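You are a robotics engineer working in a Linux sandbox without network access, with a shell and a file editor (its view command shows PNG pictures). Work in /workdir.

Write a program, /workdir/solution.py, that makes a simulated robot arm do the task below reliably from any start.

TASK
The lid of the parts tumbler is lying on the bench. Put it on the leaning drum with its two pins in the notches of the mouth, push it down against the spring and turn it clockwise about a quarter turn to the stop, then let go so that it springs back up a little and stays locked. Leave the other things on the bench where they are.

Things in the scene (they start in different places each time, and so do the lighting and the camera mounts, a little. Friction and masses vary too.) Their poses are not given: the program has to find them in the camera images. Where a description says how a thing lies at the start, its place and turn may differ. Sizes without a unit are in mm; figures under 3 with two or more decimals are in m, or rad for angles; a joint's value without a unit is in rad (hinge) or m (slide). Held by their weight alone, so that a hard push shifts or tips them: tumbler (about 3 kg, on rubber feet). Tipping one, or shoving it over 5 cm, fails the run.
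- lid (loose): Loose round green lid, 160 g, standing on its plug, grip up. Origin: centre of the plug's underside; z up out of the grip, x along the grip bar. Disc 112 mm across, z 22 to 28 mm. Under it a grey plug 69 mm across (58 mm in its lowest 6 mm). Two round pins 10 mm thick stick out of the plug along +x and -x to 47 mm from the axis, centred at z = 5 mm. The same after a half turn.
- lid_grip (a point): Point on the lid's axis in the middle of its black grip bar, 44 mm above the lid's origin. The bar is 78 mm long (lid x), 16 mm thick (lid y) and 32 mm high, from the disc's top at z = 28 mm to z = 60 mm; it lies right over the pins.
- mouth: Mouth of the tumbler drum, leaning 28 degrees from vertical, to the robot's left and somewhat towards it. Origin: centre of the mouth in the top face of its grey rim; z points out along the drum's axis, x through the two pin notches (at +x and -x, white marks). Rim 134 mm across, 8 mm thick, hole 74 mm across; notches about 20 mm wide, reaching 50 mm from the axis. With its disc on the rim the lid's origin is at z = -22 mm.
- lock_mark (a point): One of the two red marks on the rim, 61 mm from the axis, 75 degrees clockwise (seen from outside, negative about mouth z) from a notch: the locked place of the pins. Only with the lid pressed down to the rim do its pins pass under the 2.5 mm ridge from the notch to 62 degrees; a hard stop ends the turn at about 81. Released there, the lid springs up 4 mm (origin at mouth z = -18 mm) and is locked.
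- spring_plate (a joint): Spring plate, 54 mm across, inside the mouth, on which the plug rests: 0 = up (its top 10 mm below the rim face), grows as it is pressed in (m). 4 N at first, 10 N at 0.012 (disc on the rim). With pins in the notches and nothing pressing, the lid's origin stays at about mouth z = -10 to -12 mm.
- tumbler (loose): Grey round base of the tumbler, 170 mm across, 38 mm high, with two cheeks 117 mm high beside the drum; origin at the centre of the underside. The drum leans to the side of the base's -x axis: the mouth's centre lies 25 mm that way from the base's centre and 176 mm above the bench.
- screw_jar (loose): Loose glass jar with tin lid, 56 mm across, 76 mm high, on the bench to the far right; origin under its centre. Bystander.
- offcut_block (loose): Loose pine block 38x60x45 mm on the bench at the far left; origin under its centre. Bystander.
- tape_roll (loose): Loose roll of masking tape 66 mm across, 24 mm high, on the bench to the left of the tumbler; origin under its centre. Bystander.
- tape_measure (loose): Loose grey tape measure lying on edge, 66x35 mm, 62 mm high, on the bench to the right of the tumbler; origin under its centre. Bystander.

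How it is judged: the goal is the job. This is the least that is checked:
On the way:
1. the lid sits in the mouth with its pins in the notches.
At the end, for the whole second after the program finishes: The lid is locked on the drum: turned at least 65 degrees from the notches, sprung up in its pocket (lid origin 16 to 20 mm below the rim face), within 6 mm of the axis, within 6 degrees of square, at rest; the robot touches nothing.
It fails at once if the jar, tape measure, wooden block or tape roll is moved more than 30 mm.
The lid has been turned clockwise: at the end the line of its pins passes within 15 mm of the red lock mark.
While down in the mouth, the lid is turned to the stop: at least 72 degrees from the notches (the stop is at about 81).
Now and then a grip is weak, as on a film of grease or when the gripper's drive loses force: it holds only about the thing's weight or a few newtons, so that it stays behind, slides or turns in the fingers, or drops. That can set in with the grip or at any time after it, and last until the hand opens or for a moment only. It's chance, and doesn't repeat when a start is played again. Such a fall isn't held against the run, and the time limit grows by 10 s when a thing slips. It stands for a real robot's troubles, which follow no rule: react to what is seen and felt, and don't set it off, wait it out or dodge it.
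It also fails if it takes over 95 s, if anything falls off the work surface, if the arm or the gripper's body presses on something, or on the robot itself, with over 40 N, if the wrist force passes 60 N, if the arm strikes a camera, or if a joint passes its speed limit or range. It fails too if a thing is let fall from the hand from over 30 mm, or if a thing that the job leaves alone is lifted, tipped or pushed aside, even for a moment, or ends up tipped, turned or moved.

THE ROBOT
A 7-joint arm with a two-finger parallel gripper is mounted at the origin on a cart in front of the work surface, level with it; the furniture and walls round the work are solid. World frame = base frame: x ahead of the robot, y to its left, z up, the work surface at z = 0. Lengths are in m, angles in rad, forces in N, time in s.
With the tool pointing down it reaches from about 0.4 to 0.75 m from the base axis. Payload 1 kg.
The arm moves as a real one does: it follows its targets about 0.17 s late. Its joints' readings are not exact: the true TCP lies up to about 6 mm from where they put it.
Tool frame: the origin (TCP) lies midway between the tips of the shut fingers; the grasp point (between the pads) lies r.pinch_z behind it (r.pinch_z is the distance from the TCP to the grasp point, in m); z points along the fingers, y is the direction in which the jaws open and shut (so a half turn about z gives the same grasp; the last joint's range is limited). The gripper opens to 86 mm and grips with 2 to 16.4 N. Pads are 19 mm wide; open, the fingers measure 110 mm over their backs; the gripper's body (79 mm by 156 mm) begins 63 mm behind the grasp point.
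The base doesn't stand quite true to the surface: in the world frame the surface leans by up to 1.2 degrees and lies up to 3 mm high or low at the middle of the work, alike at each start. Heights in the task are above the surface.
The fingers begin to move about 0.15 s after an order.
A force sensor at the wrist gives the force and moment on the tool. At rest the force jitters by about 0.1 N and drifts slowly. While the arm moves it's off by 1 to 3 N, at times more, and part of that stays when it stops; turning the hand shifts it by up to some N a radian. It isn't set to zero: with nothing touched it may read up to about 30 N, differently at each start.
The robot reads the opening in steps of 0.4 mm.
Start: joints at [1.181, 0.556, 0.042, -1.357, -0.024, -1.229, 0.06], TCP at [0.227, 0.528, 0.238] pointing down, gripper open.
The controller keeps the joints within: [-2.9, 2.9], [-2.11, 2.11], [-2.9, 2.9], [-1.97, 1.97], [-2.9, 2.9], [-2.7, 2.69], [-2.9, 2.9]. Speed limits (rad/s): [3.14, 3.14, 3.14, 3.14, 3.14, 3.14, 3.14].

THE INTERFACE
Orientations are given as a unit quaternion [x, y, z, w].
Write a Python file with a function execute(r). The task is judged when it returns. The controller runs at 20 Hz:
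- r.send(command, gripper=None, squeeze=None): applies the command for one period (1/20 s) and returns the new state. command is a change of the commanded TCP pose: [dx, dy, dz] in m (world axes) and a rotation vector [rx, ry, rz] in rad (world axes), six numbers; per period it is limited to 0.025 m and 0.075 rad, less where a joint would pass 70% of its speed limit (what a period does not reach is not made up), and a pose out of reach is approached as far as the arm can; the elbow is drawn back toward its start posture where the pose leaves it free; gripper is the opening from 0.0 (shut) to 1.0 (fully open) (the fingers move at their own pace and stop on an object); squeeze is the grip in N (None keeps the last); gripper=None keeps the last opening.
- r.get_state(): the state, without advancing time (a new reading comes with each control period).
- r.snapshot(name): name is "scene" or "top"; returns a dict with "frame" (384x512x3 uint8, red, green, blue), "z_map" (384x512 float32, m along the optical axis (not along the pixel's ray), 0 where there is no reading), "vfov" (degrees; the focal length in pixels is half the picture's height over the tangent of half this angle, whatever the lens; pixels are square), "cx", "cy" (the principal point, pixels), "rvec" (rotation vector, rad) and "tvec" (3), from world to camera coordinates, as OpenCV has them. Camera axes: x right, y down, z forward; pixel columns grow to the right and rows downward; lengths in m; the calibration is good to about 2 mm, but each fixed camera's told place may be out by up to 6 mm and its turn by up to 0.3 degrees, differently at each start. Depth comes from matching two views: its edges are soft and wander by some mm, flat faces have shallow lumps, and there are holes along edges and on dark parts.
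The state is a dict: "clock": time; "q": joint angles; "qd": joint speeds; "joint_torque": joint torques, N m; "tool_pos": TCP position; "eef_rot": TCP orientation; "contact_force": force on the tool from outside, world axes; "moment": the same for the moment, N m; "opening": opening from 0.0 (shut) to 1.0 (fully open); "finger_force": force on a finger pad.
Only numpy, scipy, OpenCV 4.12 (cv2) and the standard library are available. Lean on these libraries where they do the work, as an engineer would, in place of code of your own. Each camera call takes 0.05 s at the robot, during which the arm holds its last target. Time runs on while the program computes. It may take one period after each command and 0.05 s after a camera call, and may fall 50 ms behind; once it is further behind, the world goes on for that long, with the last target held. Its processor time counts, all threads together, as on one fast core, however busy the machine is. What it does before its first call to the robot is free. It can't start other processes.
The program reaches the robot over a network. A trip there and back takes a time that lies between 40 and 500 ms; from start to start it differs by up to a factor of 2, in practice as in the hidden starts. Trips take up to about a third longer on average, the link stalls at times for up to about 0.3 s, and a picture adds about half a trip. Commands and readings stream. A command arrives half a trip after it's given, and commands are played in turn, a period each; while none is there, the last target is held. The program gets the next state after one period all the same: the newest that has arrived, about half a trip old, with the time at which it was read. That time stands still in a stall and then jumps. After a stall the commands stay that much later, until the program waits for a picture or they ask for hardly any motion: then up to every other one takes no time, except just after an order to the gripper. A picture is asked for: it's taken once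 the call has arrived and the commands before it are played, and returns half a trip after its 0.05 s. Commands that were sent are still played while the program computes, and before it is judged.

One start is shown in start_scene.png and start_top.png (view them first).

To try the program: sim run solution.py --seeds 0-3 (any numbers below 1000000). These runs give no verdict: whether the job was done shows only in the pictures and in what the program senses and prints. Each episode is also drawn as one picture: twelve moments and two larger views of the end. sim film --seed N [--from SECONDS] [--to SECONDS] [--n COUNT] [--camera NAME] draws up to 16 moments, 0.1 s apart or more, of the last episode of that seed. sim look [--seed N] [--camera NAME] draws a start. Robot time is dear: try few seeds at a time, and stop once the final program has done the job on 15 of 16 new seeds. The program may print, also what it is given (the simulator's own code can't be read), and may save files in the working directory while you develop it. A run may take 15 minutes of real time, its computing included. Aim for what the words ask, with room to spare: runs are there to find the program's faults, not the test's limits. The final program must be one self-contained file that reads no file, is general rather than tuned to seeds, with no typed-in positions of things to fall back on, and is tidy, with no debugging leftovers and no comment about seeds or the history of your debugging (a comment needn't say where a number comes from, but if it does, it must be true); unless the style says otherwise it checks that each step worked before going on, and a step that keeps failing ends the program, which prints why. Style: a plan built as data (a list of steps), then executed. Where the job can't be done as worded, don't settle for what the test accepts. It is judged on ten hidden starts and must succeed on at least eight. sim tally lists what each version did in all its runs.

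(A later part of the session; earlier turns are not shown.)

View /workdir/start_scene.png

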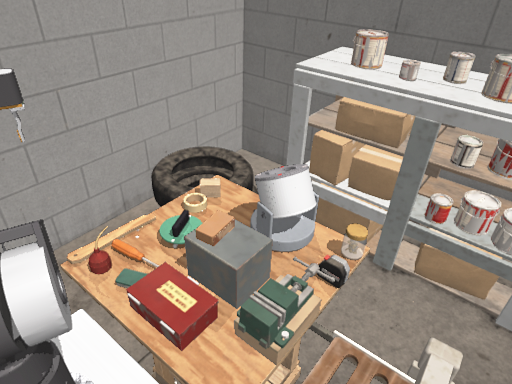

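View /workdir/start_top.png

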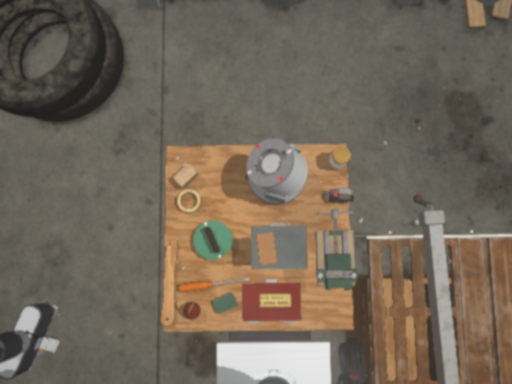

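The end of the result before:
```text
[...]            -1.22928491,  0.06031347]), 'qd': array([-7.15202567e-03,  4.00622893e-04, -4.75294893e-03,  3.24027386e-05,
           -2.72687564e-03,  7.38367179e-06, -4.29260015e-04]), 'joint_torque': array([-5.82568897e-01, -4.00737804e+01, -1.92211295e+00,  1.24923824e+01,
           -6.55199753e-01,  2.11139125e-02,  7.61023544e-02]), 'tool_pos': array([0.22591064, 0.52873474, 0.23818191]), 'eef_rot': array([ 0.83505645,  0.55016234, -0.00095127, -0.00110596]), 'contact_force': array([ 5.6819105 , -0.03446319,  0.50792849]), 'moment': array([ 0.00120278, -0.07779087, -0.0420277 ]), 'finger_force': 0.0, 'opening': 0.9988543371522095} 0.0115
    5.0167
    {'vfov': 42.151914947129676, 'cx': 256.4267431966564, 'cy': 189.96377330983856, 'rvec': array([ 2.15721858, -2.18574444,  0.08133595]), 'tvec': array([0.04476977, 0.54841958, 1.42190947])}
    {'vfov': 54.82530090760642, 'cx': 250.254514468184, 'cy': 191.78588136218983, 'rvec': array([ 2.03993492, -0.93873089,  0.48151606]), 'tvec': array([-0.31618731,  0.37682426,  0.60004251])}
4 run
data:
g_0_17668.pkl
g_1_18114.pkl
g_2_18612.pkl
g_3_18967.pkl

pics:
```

```bash
cd /workdir; cat > v.py <<'E'
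import pickle,glob,numpy as np,cv2
from scipy.spatial.transform import Rotation as R
def cloud(s):
    z=s['z_map'];f=192/np.tan(np.radians(s['vfov'])/2);v,u=np.mgrid[:384,:512]
    P=np.dstack([(u-s['cx'])/f*z,(v-s['cy'])/f*z,z]);Rm=R.from_rotvec(s['rvec']).as_matrix()
    return (P-s['tvec'])@Rm
if __name__=='__main__':
  for cam,(x0,y0,w) in (('top',(160,125,170)),('scene',(150,140,190))):
    rows=[]
    for f in sorted(glob.glob('data/g_*'))[:4]:
        d=pickle.load(open(f,'rb'));s=d[cam][0]
        print(cam,-R.from_rotvec(s['rvec']).as_matrix().T@s['tvec'])
        W=cloud(s);h=cv2.applyColorMap(np.clip(W[...,2]/0.22*255,0,255).astype('u1'),cv2.COLORMAP_TURBO);h[s['z_map']==0]=0
        a=[cv2.resize(im[y0:y0+w*5//6,x0:x0+w],(510,425),interpolation=cv2.INTER_CUBIC) for im in(s['frame'][...,::-1],h)]
        rows.append(np.vstack(a))
        z=np.array([t['z_map'] for t in d[cam]]);m=(z>0).all(0)[y0:y0+w,x0:x0+w];print(np.median(z.std(0)[y0:y0+w,x0:x0+w][m]))
    cv2.imwrite('pics/%s.png'%cam,np.hstack(rows))
E
python3 v.py
```

View /workdir/pics/top.png

View /workdir/pics/scene.png

```text
top [0.42185414 0.02960484 1.44073281]
0.0027748924
top [0.4221606  0.04025665 1.44530314]
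0.0028965268
top [0.42380994 0.02145081 1.46441794]
0.0028903645
top [0.40865505 0.02183218 1.46978219]
0.0029312717
scene [ 0.01542658 -0.40120399  0.64943703]
0.0017316283
scene [-0.00079202 -0.41956656  0.6469063 ]
0.0016493862
scene [ 0.0043309  -0.40830056  0.65976803]
0.0017543933
scene [-0.00529928 -0.41994048  0.65557935]
0.0017190506
```

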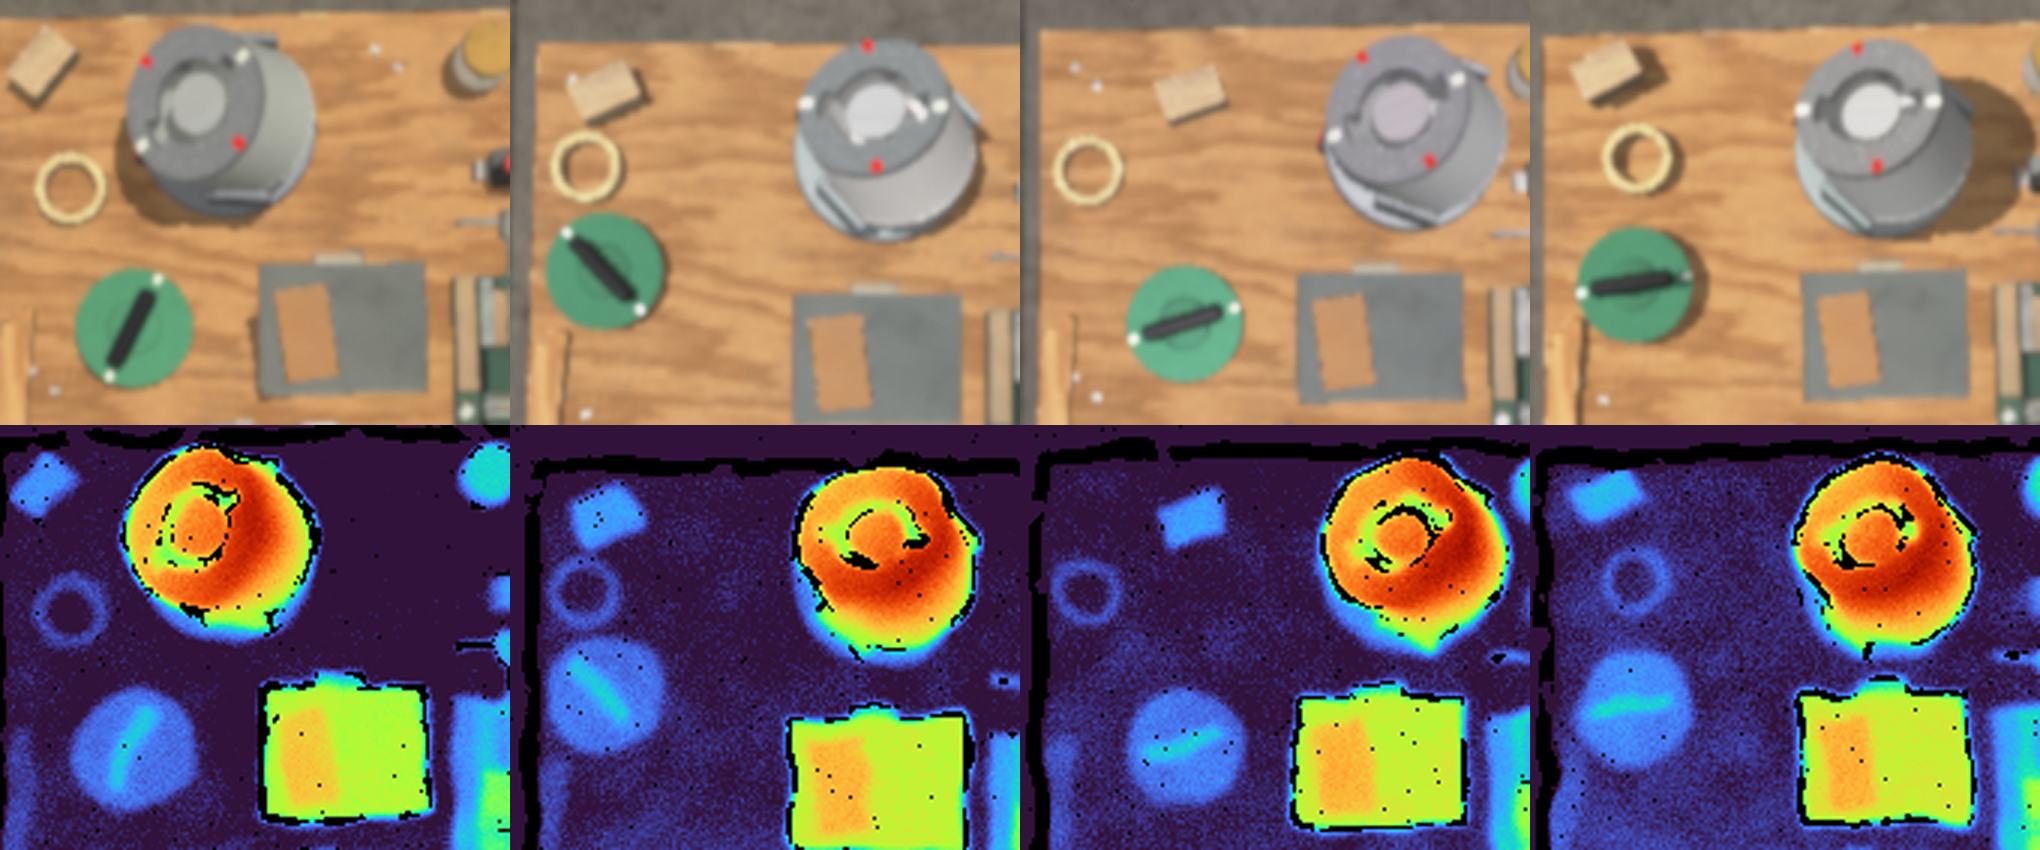

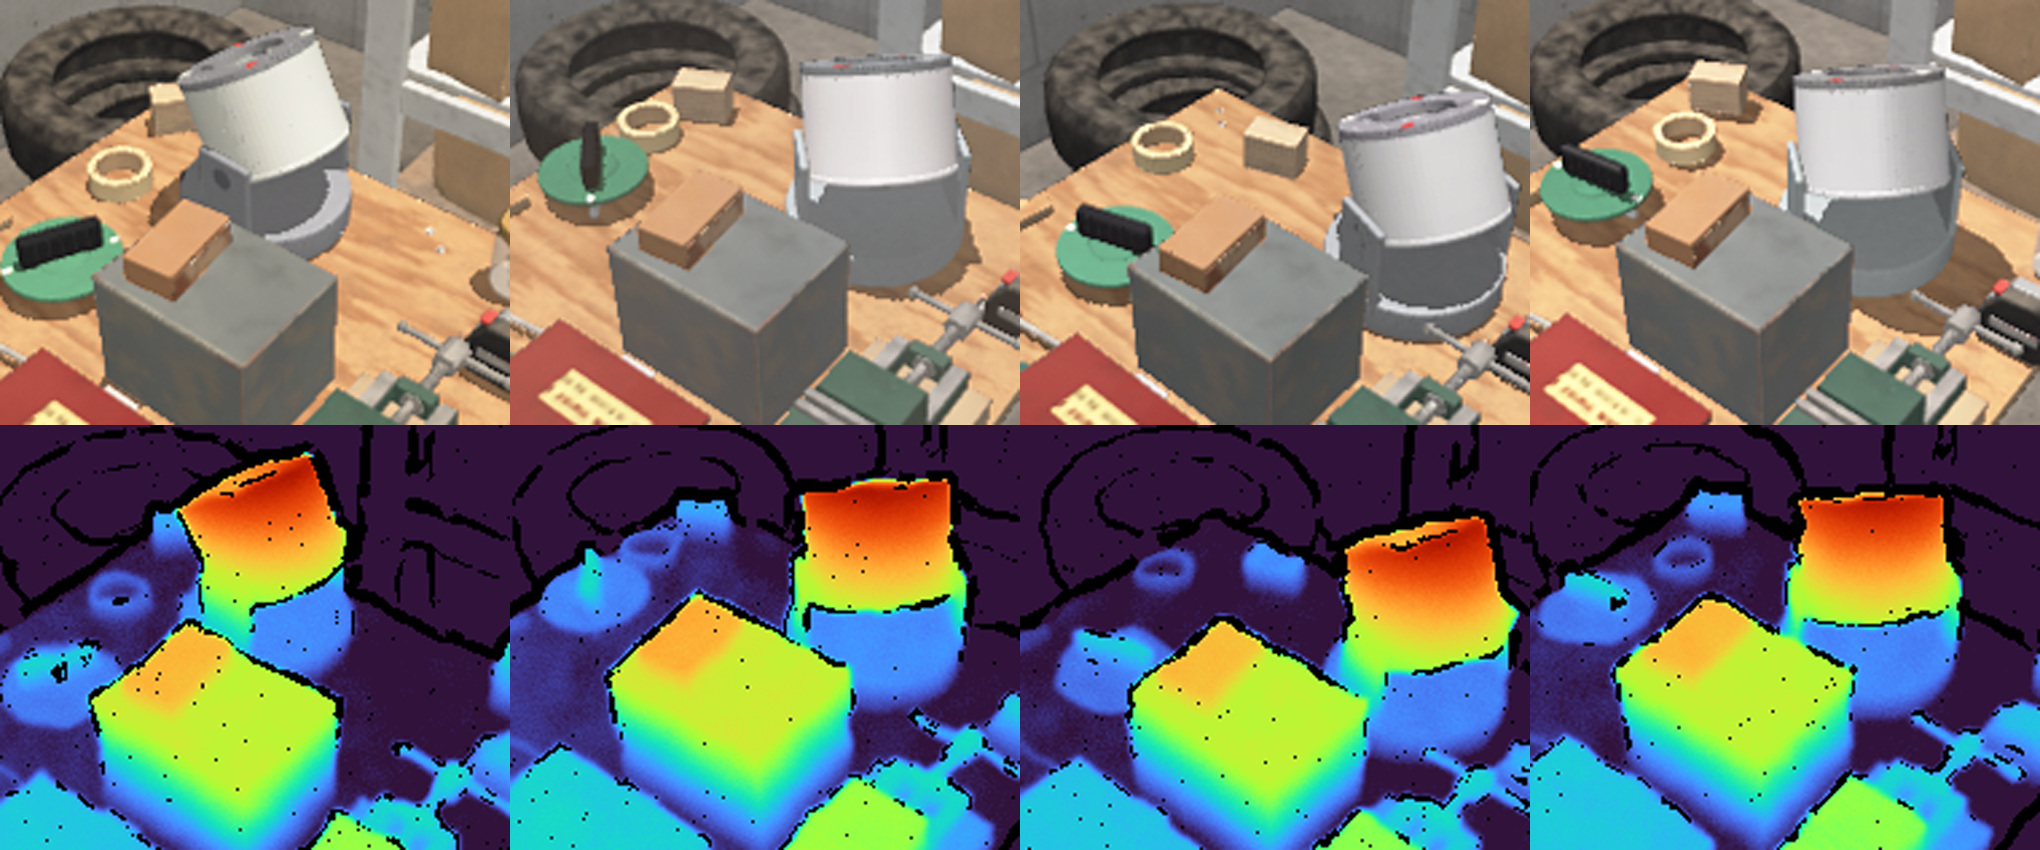

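```bash
cd /workdir; cat > v2.py <<'E'
from v import *
from scipy.optimize import least_squares
np.set_printoptions(precision=4,suppress=True)
ims=[]
for f in sorted(glob.glob('data/g_*'))[:4]:
    d=pickle.load(open(f,'rb'));print(f)
    for cam in('top','scene'):
      for s in d[cam][:2]:
        W=cloud(s);im=s['frame'].astype(float);ok=s['z_map']>0
        m=ok&(abs(W[...,2])<.025)&(W[...,0]>.3)&(W[...,0]<.7)&(abs(W[...,1])<.25)&(im[...,0]-im[...,2]>50)
        P=W[m];A=np.c_[P[:,:2]-[.5,0],np.ones(len(P))]
        o=least_squares(lambda p:A@p-P[:,2],np.zeros(3),loss='cauchy',f_scale=.003);print(cam,'bench',np.degrees(o.x[:2]),o.x[2])
    for s in d['top']:
        W=cloud(s);im=s['frame'].astype(float);ok=s['z_map']>0
        red=im[...,0]-np.maximum(im[...,1],im[...,2])
        n,l,st,c=cv2.connectedComponentsWithStats(((red>70)&(W[...,2]>.13)&(W[...,2]<.25)&(W[...,0]>.5)).astype('u1'))
        pts=[np.median(W[l==i],0) for i in range(1,n)]
        c0=np.mean(pts,0);nn=np.array([0,0,1.])
        for it in range(4):
            D=W-c0;h=D@nn;rr=np.linalg.norm(D-h[...,None]*nn,axis=2)
            m=ok&(rr>.044)&(rr<.061)&(abs(h)<(.04 if it==0 else .01));P=W[m]
            A=np.c_[P[:,:2]-c0[:2],np.ones(len(P))]
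            o=least_squares(lambda p:A@p-P[:,2],[0,0,.17],loss='cauchy',f_scale=.004).x
            nn=np.r_[-o[:2],1];nn/=np.linalg.norm(nn);c0[2]=o[2]
        print(n-1,c0,'tilt',np.degrees(np.arccos(nn[2])),'az',np.degrees(np.arctan2(nn[1],nn[0])),m.sum())
    for s in d['scene'][:2]:
        W=cloud(s);D=W-c0;h=D@nn;rr=np.linalg.norm(D-h[...,None]*nn,axis=2)
        m=(s['z_map']>0)&(rr<.08)&(rr>.05)&(h<-.018)&(h>-.07)&(W[...,2]>.125);P=W[m]
        def res(p):
            a=np.array([np.sin(p[2])*np.cos(p[3]),np.sin(p[2])*np.sin(p[3]),np.cos(p[2])]);D=P-[p[0],p[1],c0[2]]
            return np.linalg.norm(np.cross(D,a),axis=1)-p[4]
        o=least_squares(res,[*c0[:2],.49,np.arctan2(nn[1],nn[0]),.064],loss='cauchy',f_scale=.002);print(' cyl',o.x[[0,1,4]],np.degrees(o.x[2:4]),o.fun.std())
    t=np.mean([s['frame'] for s in d['top']],0);s=d['top'][0];fo=192/np.tan(np.radians(s['vfov'])/2)
    p=R.from_rotvec(s['rvec']).apply(c0)+s['tvec'];u,v=int(p[0]/p[2]*fo+s['cx']),int(p[1]/p[2]*fo+s['cy'])
    a=cv2.resize(t[v-32:v+32,u-32:u+32,::-1].astype('u1'),None,fx=8,fy=8,interpolation=0)
    s=d['scene'][0];fo=192/np.tan(np.radians(s['vfov'])/2)
    p=R.from_rotvec(s['rvec']).apply(c0)+s['tvec'];u,v=int(p[0]/p[2]*fo+s['cx']),int(p[1]/p[2]*fo+s['cy'])
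    ims.append(np.vstack([a,cv2.resize(s['frame'][v-32:v+32,u-32:u+32,::-1],None,fx=8,fy=8,interpolation=0)]))
cv2.imwrite('pics/a.png',np.hstack(ims))
E
python3 v2.py
```

View /workdir/pics/a.png

```text
data/g_0_17668.pkl
top bench [-1.3955  0.7582] -0.003186241488833602
top bench [-1.3028  0.9856] -0.003175186142081744
scene bench [-0.9958  0.8116] 0.002634400765128001
scene bench [-0.9822  0.7252] 0.0024071705788606557
2 [0.6056 0.1138 0.1724] tilt 28.74411612139199 az 80.1233764998639 626
2 [0.6053 0.1143 0.1711] tilt 29.374666976475364 az 79.16758124382868 620
2 [0.6051 0.1139 0.1718] tilt 29.69910095142613 az 81.32545886306328 620
2 [0.6056 0.1148 0.1719] tilt 29.68416650528875 az 83.21169351660404 638
 cyl [0.6094 0.102  0.0645] [28.8749 86.3762] 0.0014101584592583895
 cyl [0.6103 0.1014 0.0651] [27.814  85.4355] 0.0014323926680385969
data/g_1_18114.pkl
top bench [-1.3752  0.3399] 0.0024897716611529193
top bench [-1.2523  0.1487] 0.0027890241989241018
scene bench [-1.3592  0.7868] 0.004425731813351994
scene bench [-1.2708  0.7328] 0.004690932360444114
2 [ 0.6335 -0.0129  0.1762] tilt 27.993098163837498 az 40.644141380284175 660
2 [ 0.6331 -0.0127  0.1758] tilt 27.36410359705465 az 42.07152536473966 678
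2 [ 0.6325 -0.0131  0.1757] tilt 27.106682429680287 az 43.22361025039931 681
2 [ 0.6334 -0.0129  0.1753] tilt 28.03070920904567 az 41.43945555573531 676
 cyl [ 0.6284 -0.0194  0.0646] [28.0465 34.8225] 0.001375561633043894
 cyl [ 0.6287 -0.0183  0.0656] [27.8598 38.2063] 0.0014295703551185175
data/g_2_18612.pkl
top bench [-1.2425  0.0466] 0.0030421908616313576
top bench [-1.3203  0.0453] 0.0029976460986442044
scene bench [-1.0093  0.3593] 0.0002580022880798289
scene bench [-0.9958  0.3812] 0.0002170752172903875
2 [ 0.6125 -0.0389  0.1777] tilt 27.11958875479167 az 66.45664202991395 667
2 [ 0.6128 -0.0385  0.1769] tilt 27.09222151704102 az 67.70252600672362 653
2 [ 0.6122 -0.0384  0.176 ] tilt 27.290779003324722 az 66.19799164446991 654
2 [ 0.6122 -0.039   0.1765] tilt 27.915049186823904 az 66.91788887985047 644
 cyl [ 0.6141 -0.0312  0.0669] [27.4014 66.1014] 0.0014418968483289243
 cyl [ 0.6141 -0.0307  0.0666] [28.397  67.2087] 0.0013977124508144799
data/g_3_18967.pkl
top bench [-1.0725  0.8098] 0.005302873499292939
top bench [-1.1095  0.8992] 0.005573485695169314
scene bench [-0.9473  0.7989] 0.0012999727271490863
scene bench [-0.9793  0.8196] 0.0014180069424392131
2 [ 0.6176 -0.0064  0.1774] tilt 28.10716742400506 az 44.38311566876037 621
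2 [ 0.6169 -0.0066  0.1781] tilt 28.919554646557486 az 44.68050868166853 631
2 [ 0.6172 -0.0064  0.1785] tilt 28.674084074710187 az 45.251811457037064 627
2 [ 0.6173 -0.0065  0.1775] tilt 27.535348481737003 az 45.9911904663063 612
 cyl [ 0.6122 -0.007   0.0649] [28.0453 35.0739] 0.0014134674301964252
 cyl [ 0.6135 -0.0055  0.0663] [28.4025 37.1173] 0.0014973685568579248
```

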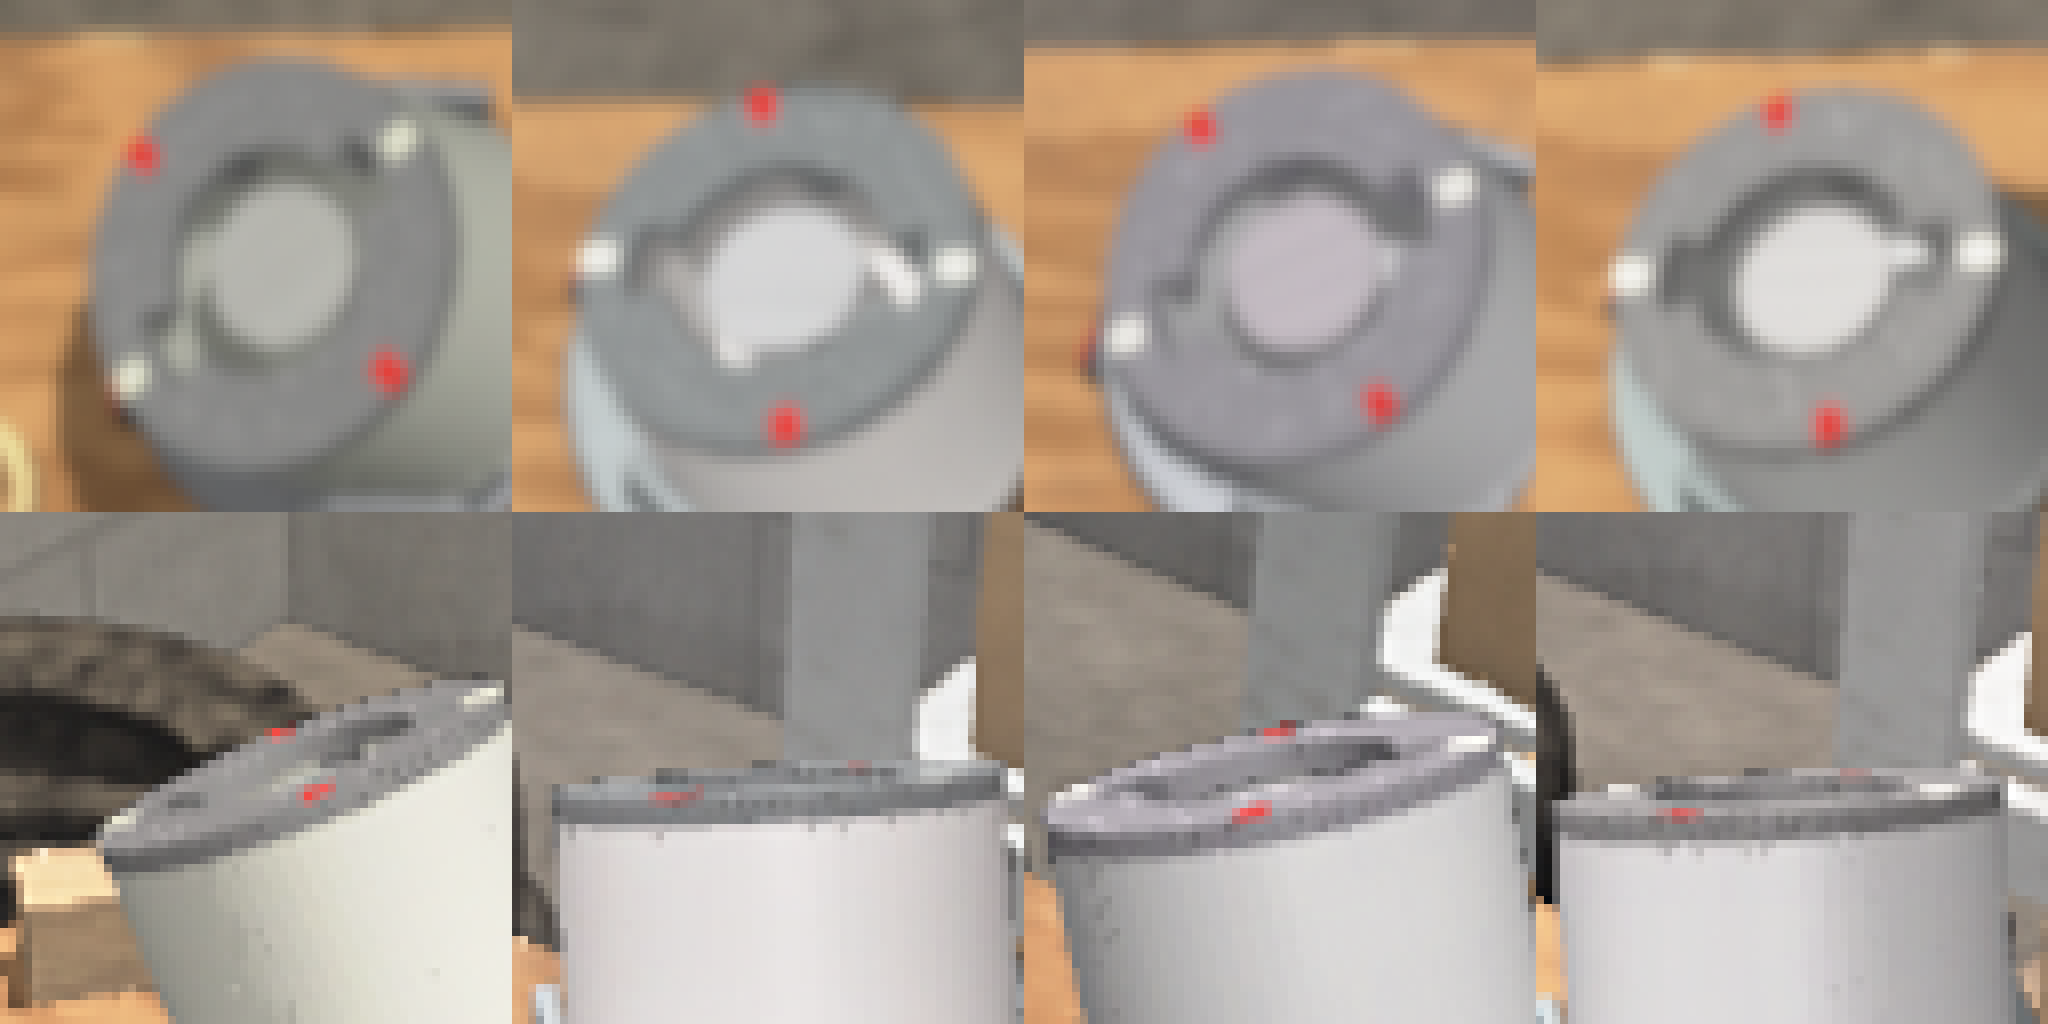

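```bash
cd /workdir; cat > percep.py <<'E'
import cv2
import numpy as np
from scipy import ndimage
from scipy.optimize import least_squares
from scipy.spatial.transform import Rotation

MM = 1e-3
DEG = np.pi / 180
LEAN = 28 * DEG
MOUTH_HEIGHT = 176 * MM
RIM_RADIUS, RIM_THICK = 67 * MM, 8 * MM
RED_RADIUS, RED_ANGLE = 61 * MM, -75 * DEG
WHITE_RADIUS = 59 * MM

class Failure(Exception):
    pass

def unit(v):
    return v / np.linalg.norm(v, axis=-1, keepdims=True)

def spin(angle):
    return Rotation.from_rotvec([0, 0, angle])

def ring(radius, angles, z=0.0):
    angles = np.asarray(angles, float)
    return np.c_[radius * np.cos(angles), radius * np.sin(angles), np.full(len(angles), z)]

class Pose:
    def __init__(self, pos, rot):
        self.pos, self.rot = np.array(pos, float), rot
    def __mul__(self, other):
        return Pose(self.apply(other.pos), self.rot * other.rot)
    def inv(self):
        return Pose(-self.rot.inv().apply(self.pos), self.rot.inv())
    def apply(self, points):
        return self.rot.apply(points) + self.pos
    def axis(self, i):
        return self.rot.as_matrix()[:, i]

class View:
    def __init__(self, shots):
        shot = shots[0]
        self.rgb = np.mean([s["frame"] for s in shots], axis=0, dtype=np.float32)
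        depths = np.array([s["z_map"] for s in shots])
        depth = depths.sum(0) / np.maximum((depths > 0).sum(0), 1)
        self.valid = depth > 0
        self.focal = depth.shape[0] / 2 / np.tan(shot["vfov"] * DEG / 2)
        self.centre = np.array([shot["cx"], shot["cy"]])
        self.from_world = Pose(shot["tvec"], Rotation.from_rotvec(shot["rvec"]))
        self.eye = self.from_world.inv().pos
        self.pixels = np.dstack(np.indices(depth.shape)[::-1]).astype(np.float32)
        self.points = self.eye + self.rays(self.pixels) * depth[..., None]
    def rays(self, pixels):
        xy = (pixels - self.centre) / self.focal
        return np.concatenate([xy, np.ones_like(xy[..., :1])], -1) @ self.from_world.rot.as_matrix()
    def project(self, points):
        p = self.from_world.apply(points)
        return p[..., :2] / p[..., 2:] * self.focal + self.centre
    def on_plane(self, pixels, point, normal):
        rays = self.rays(pixels)
        return self.eye + rays * (((point - self.eye) @ normal) / (rays @ normal))[..., None]
    def sample(self, image, pixels):
        return ndimage.map_coordinates(image, [pixels[..., 1], pixels[..., 0]], order=1, mode="nearest")

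def fit_plane(points, scale=3 * MM):
    mid = np.median(points, axis=0)
    A = np.c_[points[:, :2] - mid[:2], np.ones(len(points))]
    a, b, z = least_squares(lambda p: A @ p - points[:, 2], [0, 0, mid[2]], jac=lambda p: A, loss="cauchy", f_scale=scale).x
    return np.r_[mid[:2], z], unit(np.array([-a, -b, 1]))

def find_bench(view):
    p = view.points
    reach = np.hypot(p[..., 0], p[..., 1])
    wood = view.valid & (abs(p[..., 2]) < 20 * MM) & (reach > 0.35) & (reach < 0.8) & (view.rgb[..., 0] > 1.3 * view.rgb[..., 2])
    wood = ndimage.binary_erosion(wood, iterations=2)
    point, up = fit_plane(p[wood][::3])
    return Pose(point, Rotation.align_vectors([up], [[0, 0, 1]])[0])

def spot(view, image, guess, size=3):
    """Sub-pixel centre and contrast of the bright spot nearest a pixel."""
    u, v = np.round(guess).astype(int)
    near = ndimage.gaussian_filter(image[v - size - 3:v + size + 4, u - size - 3:u + size + 4], 0.8)[3:-3, 3:-3]
    dv, du = np.unravel_index(near.argmax(), near.shape)
    u, v = u + du - size, v + dv - size
    patch = image[v - 3:v + 4, u - 3:u + 4]
    floor = np.percentile(patch, 35)
    weight = np.maximum(patch - (0.55 * floor + 0.45 * patch[2:5, 2:5].max()), 0)
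    return np.array([u - 3, v - 3]) + ndimage.center_of_mass(weight)[::-1], patch[2:5, 2:5].max() - floor
E
cat > v3.py <<'E'
from percep import *
import pickle,glob
np.set_printoptions(precision=4,suppress=True)
ims=[]
for f in sorted(glob.glob('data/g_*'))[:4]:
    d=pickle.load(open(f,'rb'));print(f)
    for k in ([0],[1],[2,3],[0,1,2,3]):
        top=View([d['top'][i] for i in k]);B=find_bench(top)
        h=(top.points-B.pos)@B.axis(2)
        R,G,Bl=top.rgb.transpose(2,0,1);red=R-2*G+Bl
        l,n=ndimage.label((red>70)&(R>G+50)&(ndimage.maximum_filter(h*top.valid,5)>.13)&(top.points[...,0]>.5))
        rp=np.array([spot(top,red,c[::-1])[0] for c in ndimage.center_of_mass(red,l,range(1,n+1))])
        c=top.on_plane(rp.mean(0),B.apply([0,0,.176]),B.axis(2))
        D=top.points-c;m=top.valid&(np.hypot(D[...,0],D[...,1])<.058)&(np.hypot(D[...,0],D[...,1])>.042)
        _,nn=fit_plane(top.points[m]);az=np.arctan2(nn[1],nn[0])
        def pose(p): return Pose(B.apply([p[0],p[1],.176]),B.rot*Rotation.from_euler('ZYZ',[p[2],LEAN,p[3]]))
        p=np.r_[B.inv().apply(c)[:2],az,0];q=pose(p).inv().apply(top.on_plane(rp[0],c,nn));p[3]=np.arctan2(q[1],q[0])-RED_ANGLE
        wp=np.array([spot(top,top.rgb.min(2),g,2)[0] for g in top.project(pose(p).apply(ring(.06,[0,np.pi])))])
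        def res(p): return (top.project(pose(p).apply(np.r_[ring(p[4],[RED_ANGLE,RED_ANGLE+np.pi]),ring(p[5],[0,np.pi])]))-np.r_[rp,wp]).ravel()
        o=least_squares(res,np.r_[p,.061,.06]);p=o.x
        o2=least_squares(lambda p:res(np.r_[p,.061,.0595]),p[:4])
        M=pose(p);L=M.inv().apply(top.points.reshape(-1,3));rr=np.hypot(L[:,0],L[:,1])
        m=top.valid.ravel()&(rr>.043)&(rr<.061)&(abs(L[:,1])>.018)&(abs(L[:,2])<.015)
        pt,nn=fit_plane(top.points.reshape(-1,3)[m]);nb=B.rot.inv().apply(nn)
        print(M.pos,np.degrees(p[2:4]),p[4:],'%.3f'%o.fun.std(),np.degrees(o2.x[2]),'plane az',np.degrees(np.arctan2(nb[1],nb[0])),np.degrees(np.arccos(nb[2])),(pt-M.pos)@nn)
    for k in range(2):
      sc=View([d['scene'][k]]);Bs=find_bench(sc);g=sc.rgb.mean(2)
      def pose2(x): return Pose(M.pos+x[:3],B.rot*Rotation.from_euler('ZY',[x[3],LEAN+x[5]]))
      def model(x):
        P=pose2(x);e=P.inv().apply(sc.eye);a=np.arctan2(e[1],e[0]);t=np.arccos(x[4]/np.hypot(*e[:2]))
        zs=np.linspace(-.014,-.062,20)
        cur=[np.array([ring(x[4],[a+s*t],z)[0] for z in zs]) for s in(1,-1)]+[ring(.067,a+np.linspace(-1.2,1.2,30),-.008)]
        px=[sc.project(P.apply(c)) for c in cur]
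        return np.vstack(px),np.vstack([unit(np.gradient(q,axis=0))@[[0,1],[-1,0]] for q in px])
      x=np.r_[0,0,0,p[2],.065,0]
      for w in(7,4,2):
        px,nr=model(x);s=np.arange(-w,w+.01,.25)
        prof=np.stack([sc.sample(sc.rgb[...,c],px[:,None]+nr[:,None]*s[None,:,None]) for c in range(3)],-1)
        gr=np.linalg.norm(ndimage.gaussian_filter1d(prof,2.5,axis=1,order=1),axis=-1)
        tg=px+nr*s[gr.argmax(1)][:,None]
        o=least_squares(lambda x:np.r_[((model(x)[0]-tg)*nr).sum(1),x[:3]/.01,x[5]/.01],x,loss='cauchy',f_scale=.5,x_scale=[.01,.01,.01,1,.01,1]);x=o.x
      print(' scene',x[:3],np.degrees(x[[3,5]]),x[4],np.median(abs(o.fun)))
    u,v=sc.project(M.pos).astype(int);a=cv2.resize(sc.rgb[v-20:v+60,u-40:u+40,::-1].astype('u1'),None,fx=6,fy=6,interpolation=0)
    for q in tg: cv2.circle(a,tuple(((q-[u-40,v-20]+.5)*6).astype(int)),2,(0,0,255),-1)
    ims.append(a)
cv2.imwrite('pics/a.png',np.hstack(ims))
E
python3 v3.py
```

View /workdir/pics/a.png

```text
data/g_0_17668.pkl
[0.6062 0.1152 0.1719] [84.86   38.9875] [0.061  0.0601] 0.081 83.54306399497625 plane az 82.28590473049903 29.249665260259317 -9.596292847370257e-05
[0.6062 0.1151 0.1721] [85.0442 38.8134] [0.061  0.0601] 0.088 83.64242731322392 plane az 81.57582201362275 29.979475972465913 -0.0011290673553323394
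[0.6061 0.1152 0.1721] [84.9991 38.8348] [0.061  0.0601] 0.086 83.63399919402076 plane az 84.05668529695092 30.229401044070045 -0.0004672273077005381
[0.6062 0.1152 0.172 ] [85.1373 38.702 ] [0.061  0.0601] 0.085 83.6668949564755 plane az 83.08718109640195 29.93269085983793 -0.0004801773701362427
 scene [ 0.0109 -0.003   0.0004] [86.2694  0.0228] 0.06715618198933751 0.07446779785188404
 scene [ 0.0107 -0.0033  0.0005] [86.1168  0.0376] 0.06710008855099885 0.058591654579666426
data/g_1_18114.pkl
[ 0.6343 -0.0121  0.1749] [43.4943 37.5348] [0.0611 0.0606] 0.011 41.65683200917413 plane az 43.042672257401755 27.73899328365882 0.0009069562972213891
[ 0.6343 -0.0121  0.1751] [43.7039 37.3249] [0.0611 0.0606] 0.005 41.533067123407626 plane az 44.237625810277336 27.23891839885096 0.0003504449893655395
Traceback (most recent call last):
  File "/workdir/v3.py", line 20, in <module>
    o=least_squares(res,np.r_[p,.061,.06]);p=o.x
  File "/workdir/v3.py", line 19, in res
    def res(p): return (top.project(pose(p).apply(np.r_[ring(p[4],[RED_ANGLE,RED_ANGLE+np.pi]),ring(p[5],[0,np.pi])]))-np.r_[rp,wp]).ravel()
                        ~~~~~~~~~~~~~~~~~~~~~~~~~~~~~~~~~~~~~~~~~~~~~~~~~~~~~~~~~~~~~~~~~~~~~~~~~~~~~~~~~~~~~~~~~~~~~~^~~~~~~~~~~~~
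ValueError: operands could not be broadcast together with shapes (4,2) (5,2)
```

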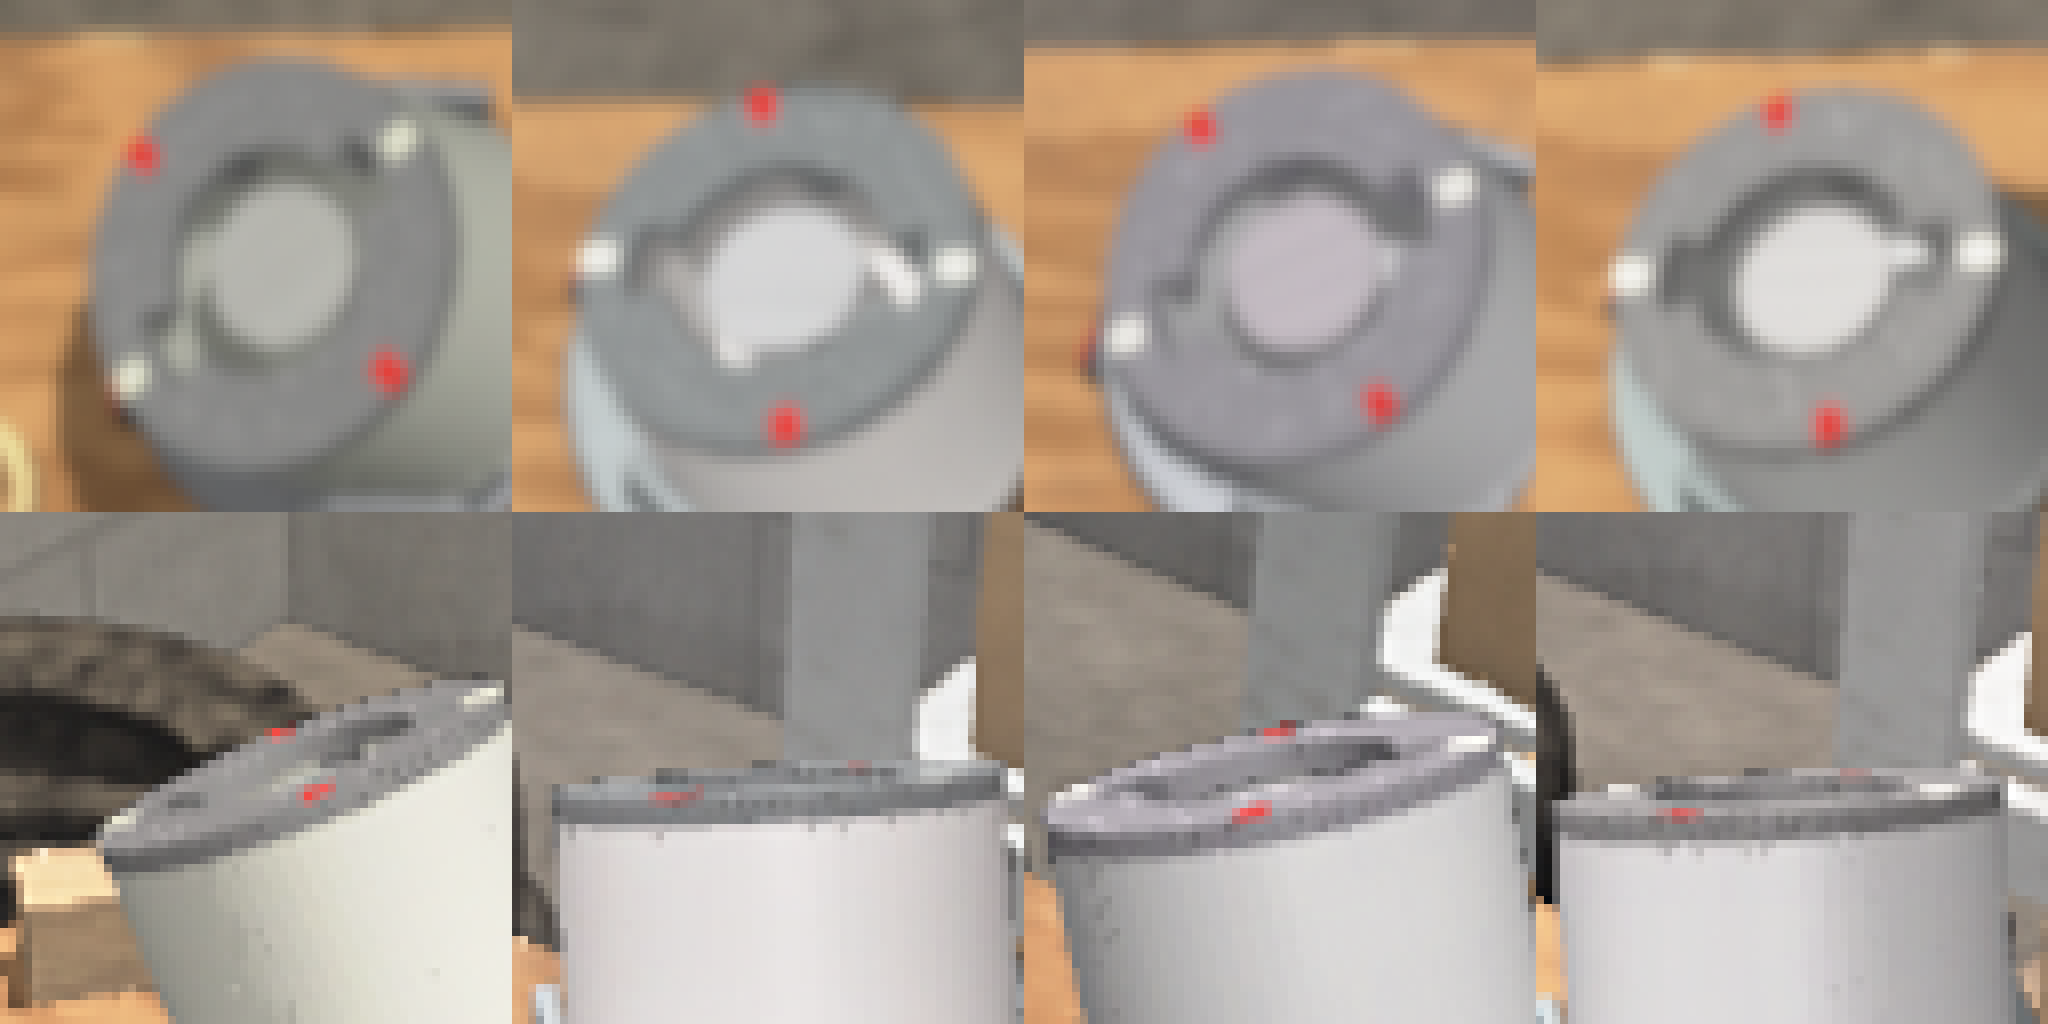

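```bash
cd /workdir; python3 - <<'E'
s=open('v3.py').read()
s=s.replace("        c=top.on_plane(rp.mean","        rp=rp[np.argsort([-top.sample(red,q[None])[0] for q in rp])[:2]]\n        c=top.on_plane(rp.mean")
open('v3.py','w').write(s)
E
python3 v3.py
```

View /workdir/pics/a.png

```text
data/g_0_17668.pkl
[0.6062 0.1152 0.1719] [ 84.86   218.9875] [0.061  0.0601] 0.081 83.54306533391674 plane az 82.28590473049903 29.249665260259317 -9.596293172387932e-05
[0.6062 0.1151 0.1721] [ 85.0442 218.8134] [0.061  0.0601] 0.088 83.64242863556957 plane az 81.57582201362275 29.979475972465913 -0.0011290673550078652
[0.6061 0.1152 0.1721] [ 84.9991 218.8348] [0.061  0.0601] 0.086 83.63399844632045 plane az 84.05668529695092 30.229401044070045 -0.0004672273050911218
[0.6062 0.1152 0.172 ] [ 85.1373 218.702 ] [0.061  0.0601] 0.085 83.66689603631363 plane az 83.08718109640195 29.93269085983793 -0.0004801773724601585
 scene [ 0.0109 -0.003   0.0004] [86.2694  0.0228] 0.06715618197797057 0.07446780825268287
 scene [ 0.0107 -0.0033  0.0005] [86.1168  0.0376] 0.06710008854942245 0.05859165837091627
data/g_1_18114.pkl
[ 0.6343 -0.0121  0.1749] [ 43.4943 217.5348] [0.0611 0.0606] 0.011 41.6568320532888 plane az 43.042672257401755 27.73899328365882 0.0009069562958139021
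[ 0.6343 -0.0121  0.1751] [ 43.7039 217.3249] [0.0611 0.0606] 0.005 41.533068780444275 plane az 44.237625810277336 27.23891839885096 0.0003504449895601576
[ 0.6343 -0.0121  0.1749] [ 43.4964 217.5421] [0.0611 0.0606] 0.006 41.53590989434397 plane az 44.23735067725441 27.20435904998259 0.00035459516393179726
[ 0.6343 -0.0121  0.1749] [ 43.4733 217.5546] [0.0611 0.0606] 0.007 41.608090169408484 plane az 44.1603745519591 27.42998850233806 0.0005914721815996553
 scene [-0.0003  0.0004  0.0001] [42.3458  0.017 ] 0.06673827527536995 0.05934530517194417
 scene [-0.0003  0.0004  0.0001] [42.2754  0.0171] 0.06675166250911921 0.0759584308443039
data/g_2_18612.pkl
[ 0.6123 -0.0387  0.1753] [ 70.7611 216.4983] [0.0605 0.0608] 0.049 65.99723378440709 plane az 69.13402254025691 27.459295709846497 0.002071862403525729
[ 0.6122 -0.0387  0.1757] [ 69.9499 217.2936] [0.0606 0.0607] 0.048 65.75932723334772 plane az 70.39708794217037 27.364603206454994 0.0012634417754713815
[ 0.6123 -0.0387  0.1754] [ 70.5793 216.6655] [0.0606 0.0608] 0.045 66.13040596685435 plane az 69.43146401410571 28.022053350307488 0.0007878528228352392
[ 0.6123 -0.0387  0.1754] [ 70.3965 216.8498] [0.0606 0.0608] 0.047 65.99562763539197 plane az 69.80657632133132 27.899273071840376 0.001295952320098904
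 scene [-0.0014  0.0068  0.0001] [69.5229 -0.0152] 0.06664955437559728 0.046992026151122274
 scene [-0.0015  0.0066  0.0002] [69.3237  0.0008] 0.066634241272629 0.023196253324635832
data/g_3_18967.pkl
[ 0.617  -0.0061  0.179 ] [ 46.3231 218.1685] [0.0607 0.0604] 0.100 43.291596397420314 plane az 46.86530724045851 28.262368691173407 -0.0011296424095969147
[ 0.6169 -0.0061  0.1794] [ 46.4943 218.0025] [0.0606 0.0604] 0.103 43.30551592990508 plane az 47.5312340042503 29.161532303159234 -0.0010513250205639096
[ 0.6169 -0.0061  0.1794] [ 46.5755 217.8977] [0.0606 0.0604] 0.104 43.46732684941564 plane az 48.43462544503091 28.254523637258526 -0.0008841306172174998
[ 0.6169 -0.0061  0.1792] [ 46.4534 218.0219] [0.0607 0.0604] 0.102 43.43824150607763 plane az 48.06334079974475 28.576673804742818 -0.0009312635564376826
 scene [-0.0104  0.0016 -0.0015] [45.9884 -0.025 ] 0.0656943192897071 0.13674079693960273
 scene [-0.0108  0.0014 -0.0012] [46.0347 -0.0065] 0.06566536766882328 0.1252015503761994
```

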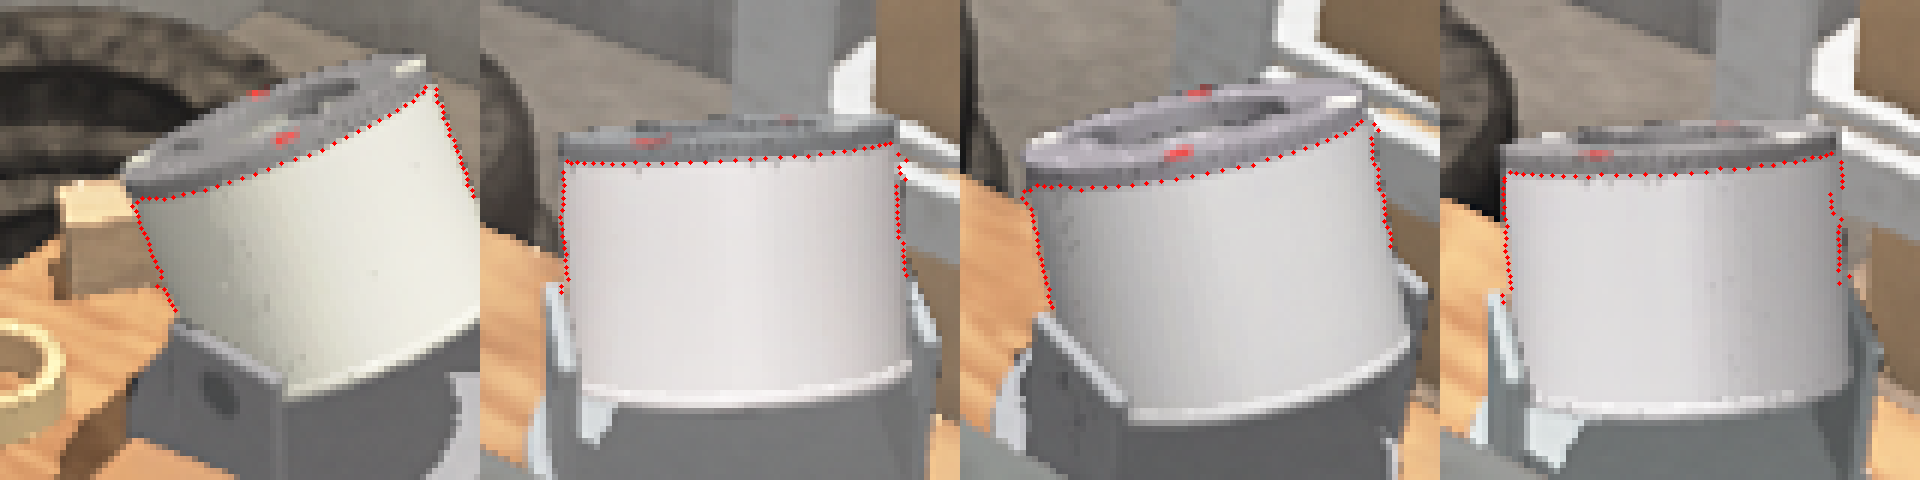

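```bash
cd /workdir; cat >> percep.py <<'E'

def find_mouth(view, bench):
    r, g, b = view.rgb.transpose(2, 0, 1)
    redness = r - 2 * g + b
    up, level = bench.axis(2), bench.apply([0, 0, MOUTH_HEIGHT])
    height = ndimage.maximum_filter(((view.points - bench.pos) @ up) * view.valid, 5)
    labels, n = ndimage.label((redness > 45) & (r > 1.4 * g) & (abs(height - MOUTH_HEIGHT) < 55 * MM))
    reds = [spot(view, redness, c[::-1], 1)[0] for c in ndimage.center_of_mass(redness, labels, range(1, n + 1))]
    marks = np.r_[ring(RED_RADIUS, [RED_ANGLE, RED_ANGLE + np.pi]), ring(60.4*MM, [0, np.pi])]
    def pose(p):
        return bench * Pose([p[0], p[1], MOUTH_HEIGHT], Rotation.from_euler("ZYZ", [p[2], LEAN, p[3]]))
    fits = []
    import itertools
    for pair in itertools.combinations(reds, 2):
        a, b = view.on_plane(np.array(pair), level, up)
        if not 95 * MM < np.linalg.norm(a - b) < 135 * MM:
            continue
        centre = (a + b) / 2
        radius = np.linalg.norm(view.points[..., :2] - centre[:2], axis=-1)
        _, normal = fit_plane(view.points[view.valid & (radius > 42 * MM) & (radius < 58 * MM)])
        p = np.r_[bench.inv().apply(centre)[:2], np.arctan2(normal[1], normal[0]), 0]
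        x, y, _ = pose(p).inv().apply(view.on_plane(pair[0], centre, normal))
        p[3] = np.arctan2(y, x) - RED_ANGLE
        whites = [spot(view, view.rgb.min(2), guess, 2)[0] for guess in view.project(pose(p).apply(marks[2:]))]
        seen = np.r_[pair, whites]
        fits.append(least_squares(lambda q: (view.project(pose(q).apply(marks)) - seen).ravel(), p))
    best = min(fits, key=lambda f: f.cost)
    return pose(best.x)

def greenness(view):
    r, g, b = view.rgb.transpose(2, 0, 1)
    return (g - r) / (g + r + 20)

def find_lid(view, bench):
    green = greenness(view)
    labels, n = ndimage.label(ndimage.binary_closing((green > 0.12) & (view.rgb[..., 1] > 70), iterations=1))
    best=None
    for i in range(1,n+1):
        m=labels==i
        if m.sum()<500: continue
        hull=cv2.convexHull(view.pixels[m])[:,0]
        P=view.on_plane(hull,bench.apply([0,0,.028]),bench.axis(2))
        c,rad=cv2.minEnclosingCircle(P[:,:2].astype('f4'))
        if best is None or abs(rad-.056)<best[0]: best=(abs(rad-.056),c,rad)
    c=np.array(best[1]);P=view.on_plane(view.pixels,bench.apply([0,0,.055]),bench.axis(2))
    m=(np.linalg.norm(P[...,:2]-c,axis=-1)<.047)&(view.rgb[...,1]<75)
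    d=np.linalg.svd(P[m][:,:2]-P[m][:,:2].mean(0),full_matrices=False)[2][0]
    L=bench*Pose(np.r_[bench.inv().apply(np.r_[c,0])[:2],0],spin(np.arctan2(d[1],d[0])))
    w=np.array([spot(view,view.rgb.min(2),g,2)[0] for g in view.project(L.apply(ring(.05,[0,np.pi],.028)))])
    W=bench.inv().apply(view.on_plane(w,bench.apply([0,0,.028]),bench.axis(2)));d=W[0]-W[1]
    print('lid',best,L.pos,bench.apply(W.mean(0)),np.linalg.norm(d)/2)
    return bench*Pose(np.r_[W.mean(0)[:2],0],spin(np.arctan2(d[1],d[0])))
E
cat > exp_body.py <<'E'
import pickle,time
np.set_printoptions(precision=4,suppress=True,linewidth=200)
FLIP=Rotation.from_rotvec([np.pi,0,0])
class Arm:
    def __init__(s,r):
        s.r=r;s.state=r.get_state();s.cmd=s.pose();s.log=[];s.tag='';s.shots={}
    def pose(s): return Pose(s.state['tool_pos'],Rotation.from_quat(s.state['eef_rot']))
    def send(s,t,**k):
        s.state=s.r.send(np.r_[t.pos-s.cmd.pos,(t.rot*s.cmd.rot.inv()).as_rotvec()],**k);s.cmd=t
        s.log.append(dict(s.state,cp=t.pos,cq=t.rot.as_quat(),tag=s.tag))
    def move(s,g,v=.25,w=1.,stop=None,**k):
        a=s.cmd;d=g.pos-a.pos;rv=(g.rot*a.rot.inv()).as_rotvec()
        n=max(2,int(np.ceil(20*(1 if stop else 1.5)*max(np.linalg.norm(d)/v,np.linalg.norm(rv)/w))))
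        for t in np.arange(1,n+1)/n:
            u=t if stop else t*t*(3-2*t)
            s.send(Pose(a.pos+u*d,Rotation.from_rotvec(u*rv)*a.rot),**k)
            if stop and stop(): return True
    def hold(s,t,**k):
        for _ in range(int(t*20)): s.send(s.cmd,**k)
    def look(s,name):
        a={c:s.r.snapshot(c) for c in('top','scene')};s.hold(.05);s.shots[name]=dict(a,state=s.state);return View([a['top']])
def execute(r):
    A=Arm(r)
    try: run(A)
    finally: pickle.dump((A.log,A.shots),open('data/e_%d.pkl'%(time.time()*1000),'wb'))
def yaw(rot): x=rot.apply([1,0,0]);return np.arctan2(x[1],x[0])
def run(A):
    v=A.look('start');B=find_bench(v);M=find_mouth(v,B);L=find_lid(v,B)
    if np.cos(yaw(L.rot)-np.arctan2(L.pos[1],L.pos[0]))<0: L=L*Pose([0,0,0],spin(np.pi))
    if np.cos(yaw(M.rot*spin(-40*DEG))-np.arctan2(M.pos[1],M.pos[0]))<0: M=M*Pose([0,0,0],spin(np.pi))
    print(L.pos,yaw(L.rot)/DEG,M.pos,yaw(M.rot)/DEG)
    T=lambda z,a=0:Pose([0,0,z],spin(a)*FLIP)
    A.tag='over';A.move(L*T(.2),gripper=.6);A.move(L*T(.045),v=.15);A.hold(1);A.look('pre')
    f0=A.state['contact_force'];A.tag='touch'
    A.move(L*T(.015),v=.005,stop=lambda:(A.state['contact_force']-f0)[2]>3)
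    zc=(L.inv()*A.pose()).pos[2];print('touch',zc);A.hold(.8);A.move(L*T(zc+.001));A.hold(.8)
    A.tag='close';A.hold(1.5,gripper=0,squeeze=16.4);A.tag='lift';A.move(L*T(.25));A.hold(1);A.look('lift')
    A.tag='carry';A.move(M*T(.029+.06));A.hold(1);A.look('h60');A.move(M*T(.029+.015),v=.08);A.hold(1);A.look('h15')
    print(A.state['q'])
    f0=A.state['contact_force'];A.tag='in'
    A.move(M*T(.029-.03),v=.004,stop=lambda:np.linalg.norm(A.state['contact_force']-f0)>14)
    A.hold(1);A.look('in')
E
cat percep.py exp_body.py > exp.py; sim run exp.py --seeds 0-1; ls pics data
```

```text
seed 0: ran (36.48 s, 0.07 s of it while the program computed)
  peaks (forces smoothed over 0.04 s; joint_speed as a share of its limit): {'wrist_N': 21.25, 'joint_speed': 0.62}
  printed:
    lid (0.0019174163639545452, (0.4991806745529175, 0.23535262048244476), 0.054082583636045456) [0.4993 0.2353 0.004 ] [0.4993 0.2367 0.032 ] 0.050573680513164125
    [0.4987 0.2369 0.004 ] 44.38335184484146 [ 0.6343 -0.0122  0.1749] 85.00475643845225
    touch 0.029186857998332035
    [ 0.0285  1.0233  0.4687 -0.6399 -0.5946 -1.9713 -1.1264]
seed 1: ran (35.48 s, 0.05 s of it while the program computed)
  peaks (forces smoothed over 0.04 s; joint_speed as a share of its limit): {'wrist_N': 19.19, 'joint_speed': 0.28}
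  printed:
    lid (0.002191702038049699, (0.41339024901390076, 0.18236985802650452), 0.0538082979619503) [0.4134 0.1824 0.0007] [0.4143 0.1826 0.0287] 0.050263032750557296
    [0.4137 0.183  0.0007] -27.320546045749378 [0.6062 0.1152 0.1719] 127.53565052396237
    touch 0.03348734069846491
    [ 0.4266  0.8514  0.0387 -1.0354 -0.4248 -1.5316 -1.6336]
seed 0 drawn, picture: /workdir/pics/film_6_0.png
seed 1 drawn, picture: /workdir/pics/film_6_1.png
2 run
data:
e_1799214375883.pkl
e_1799214377223.pkl
g_0_17668.pkl
g_1_18114.pkl
g_2_18612.pkl
g_3_18967.pkl

pics:
a.png
film_6_0.png
film_6_1.png
scene.png
top.png
```

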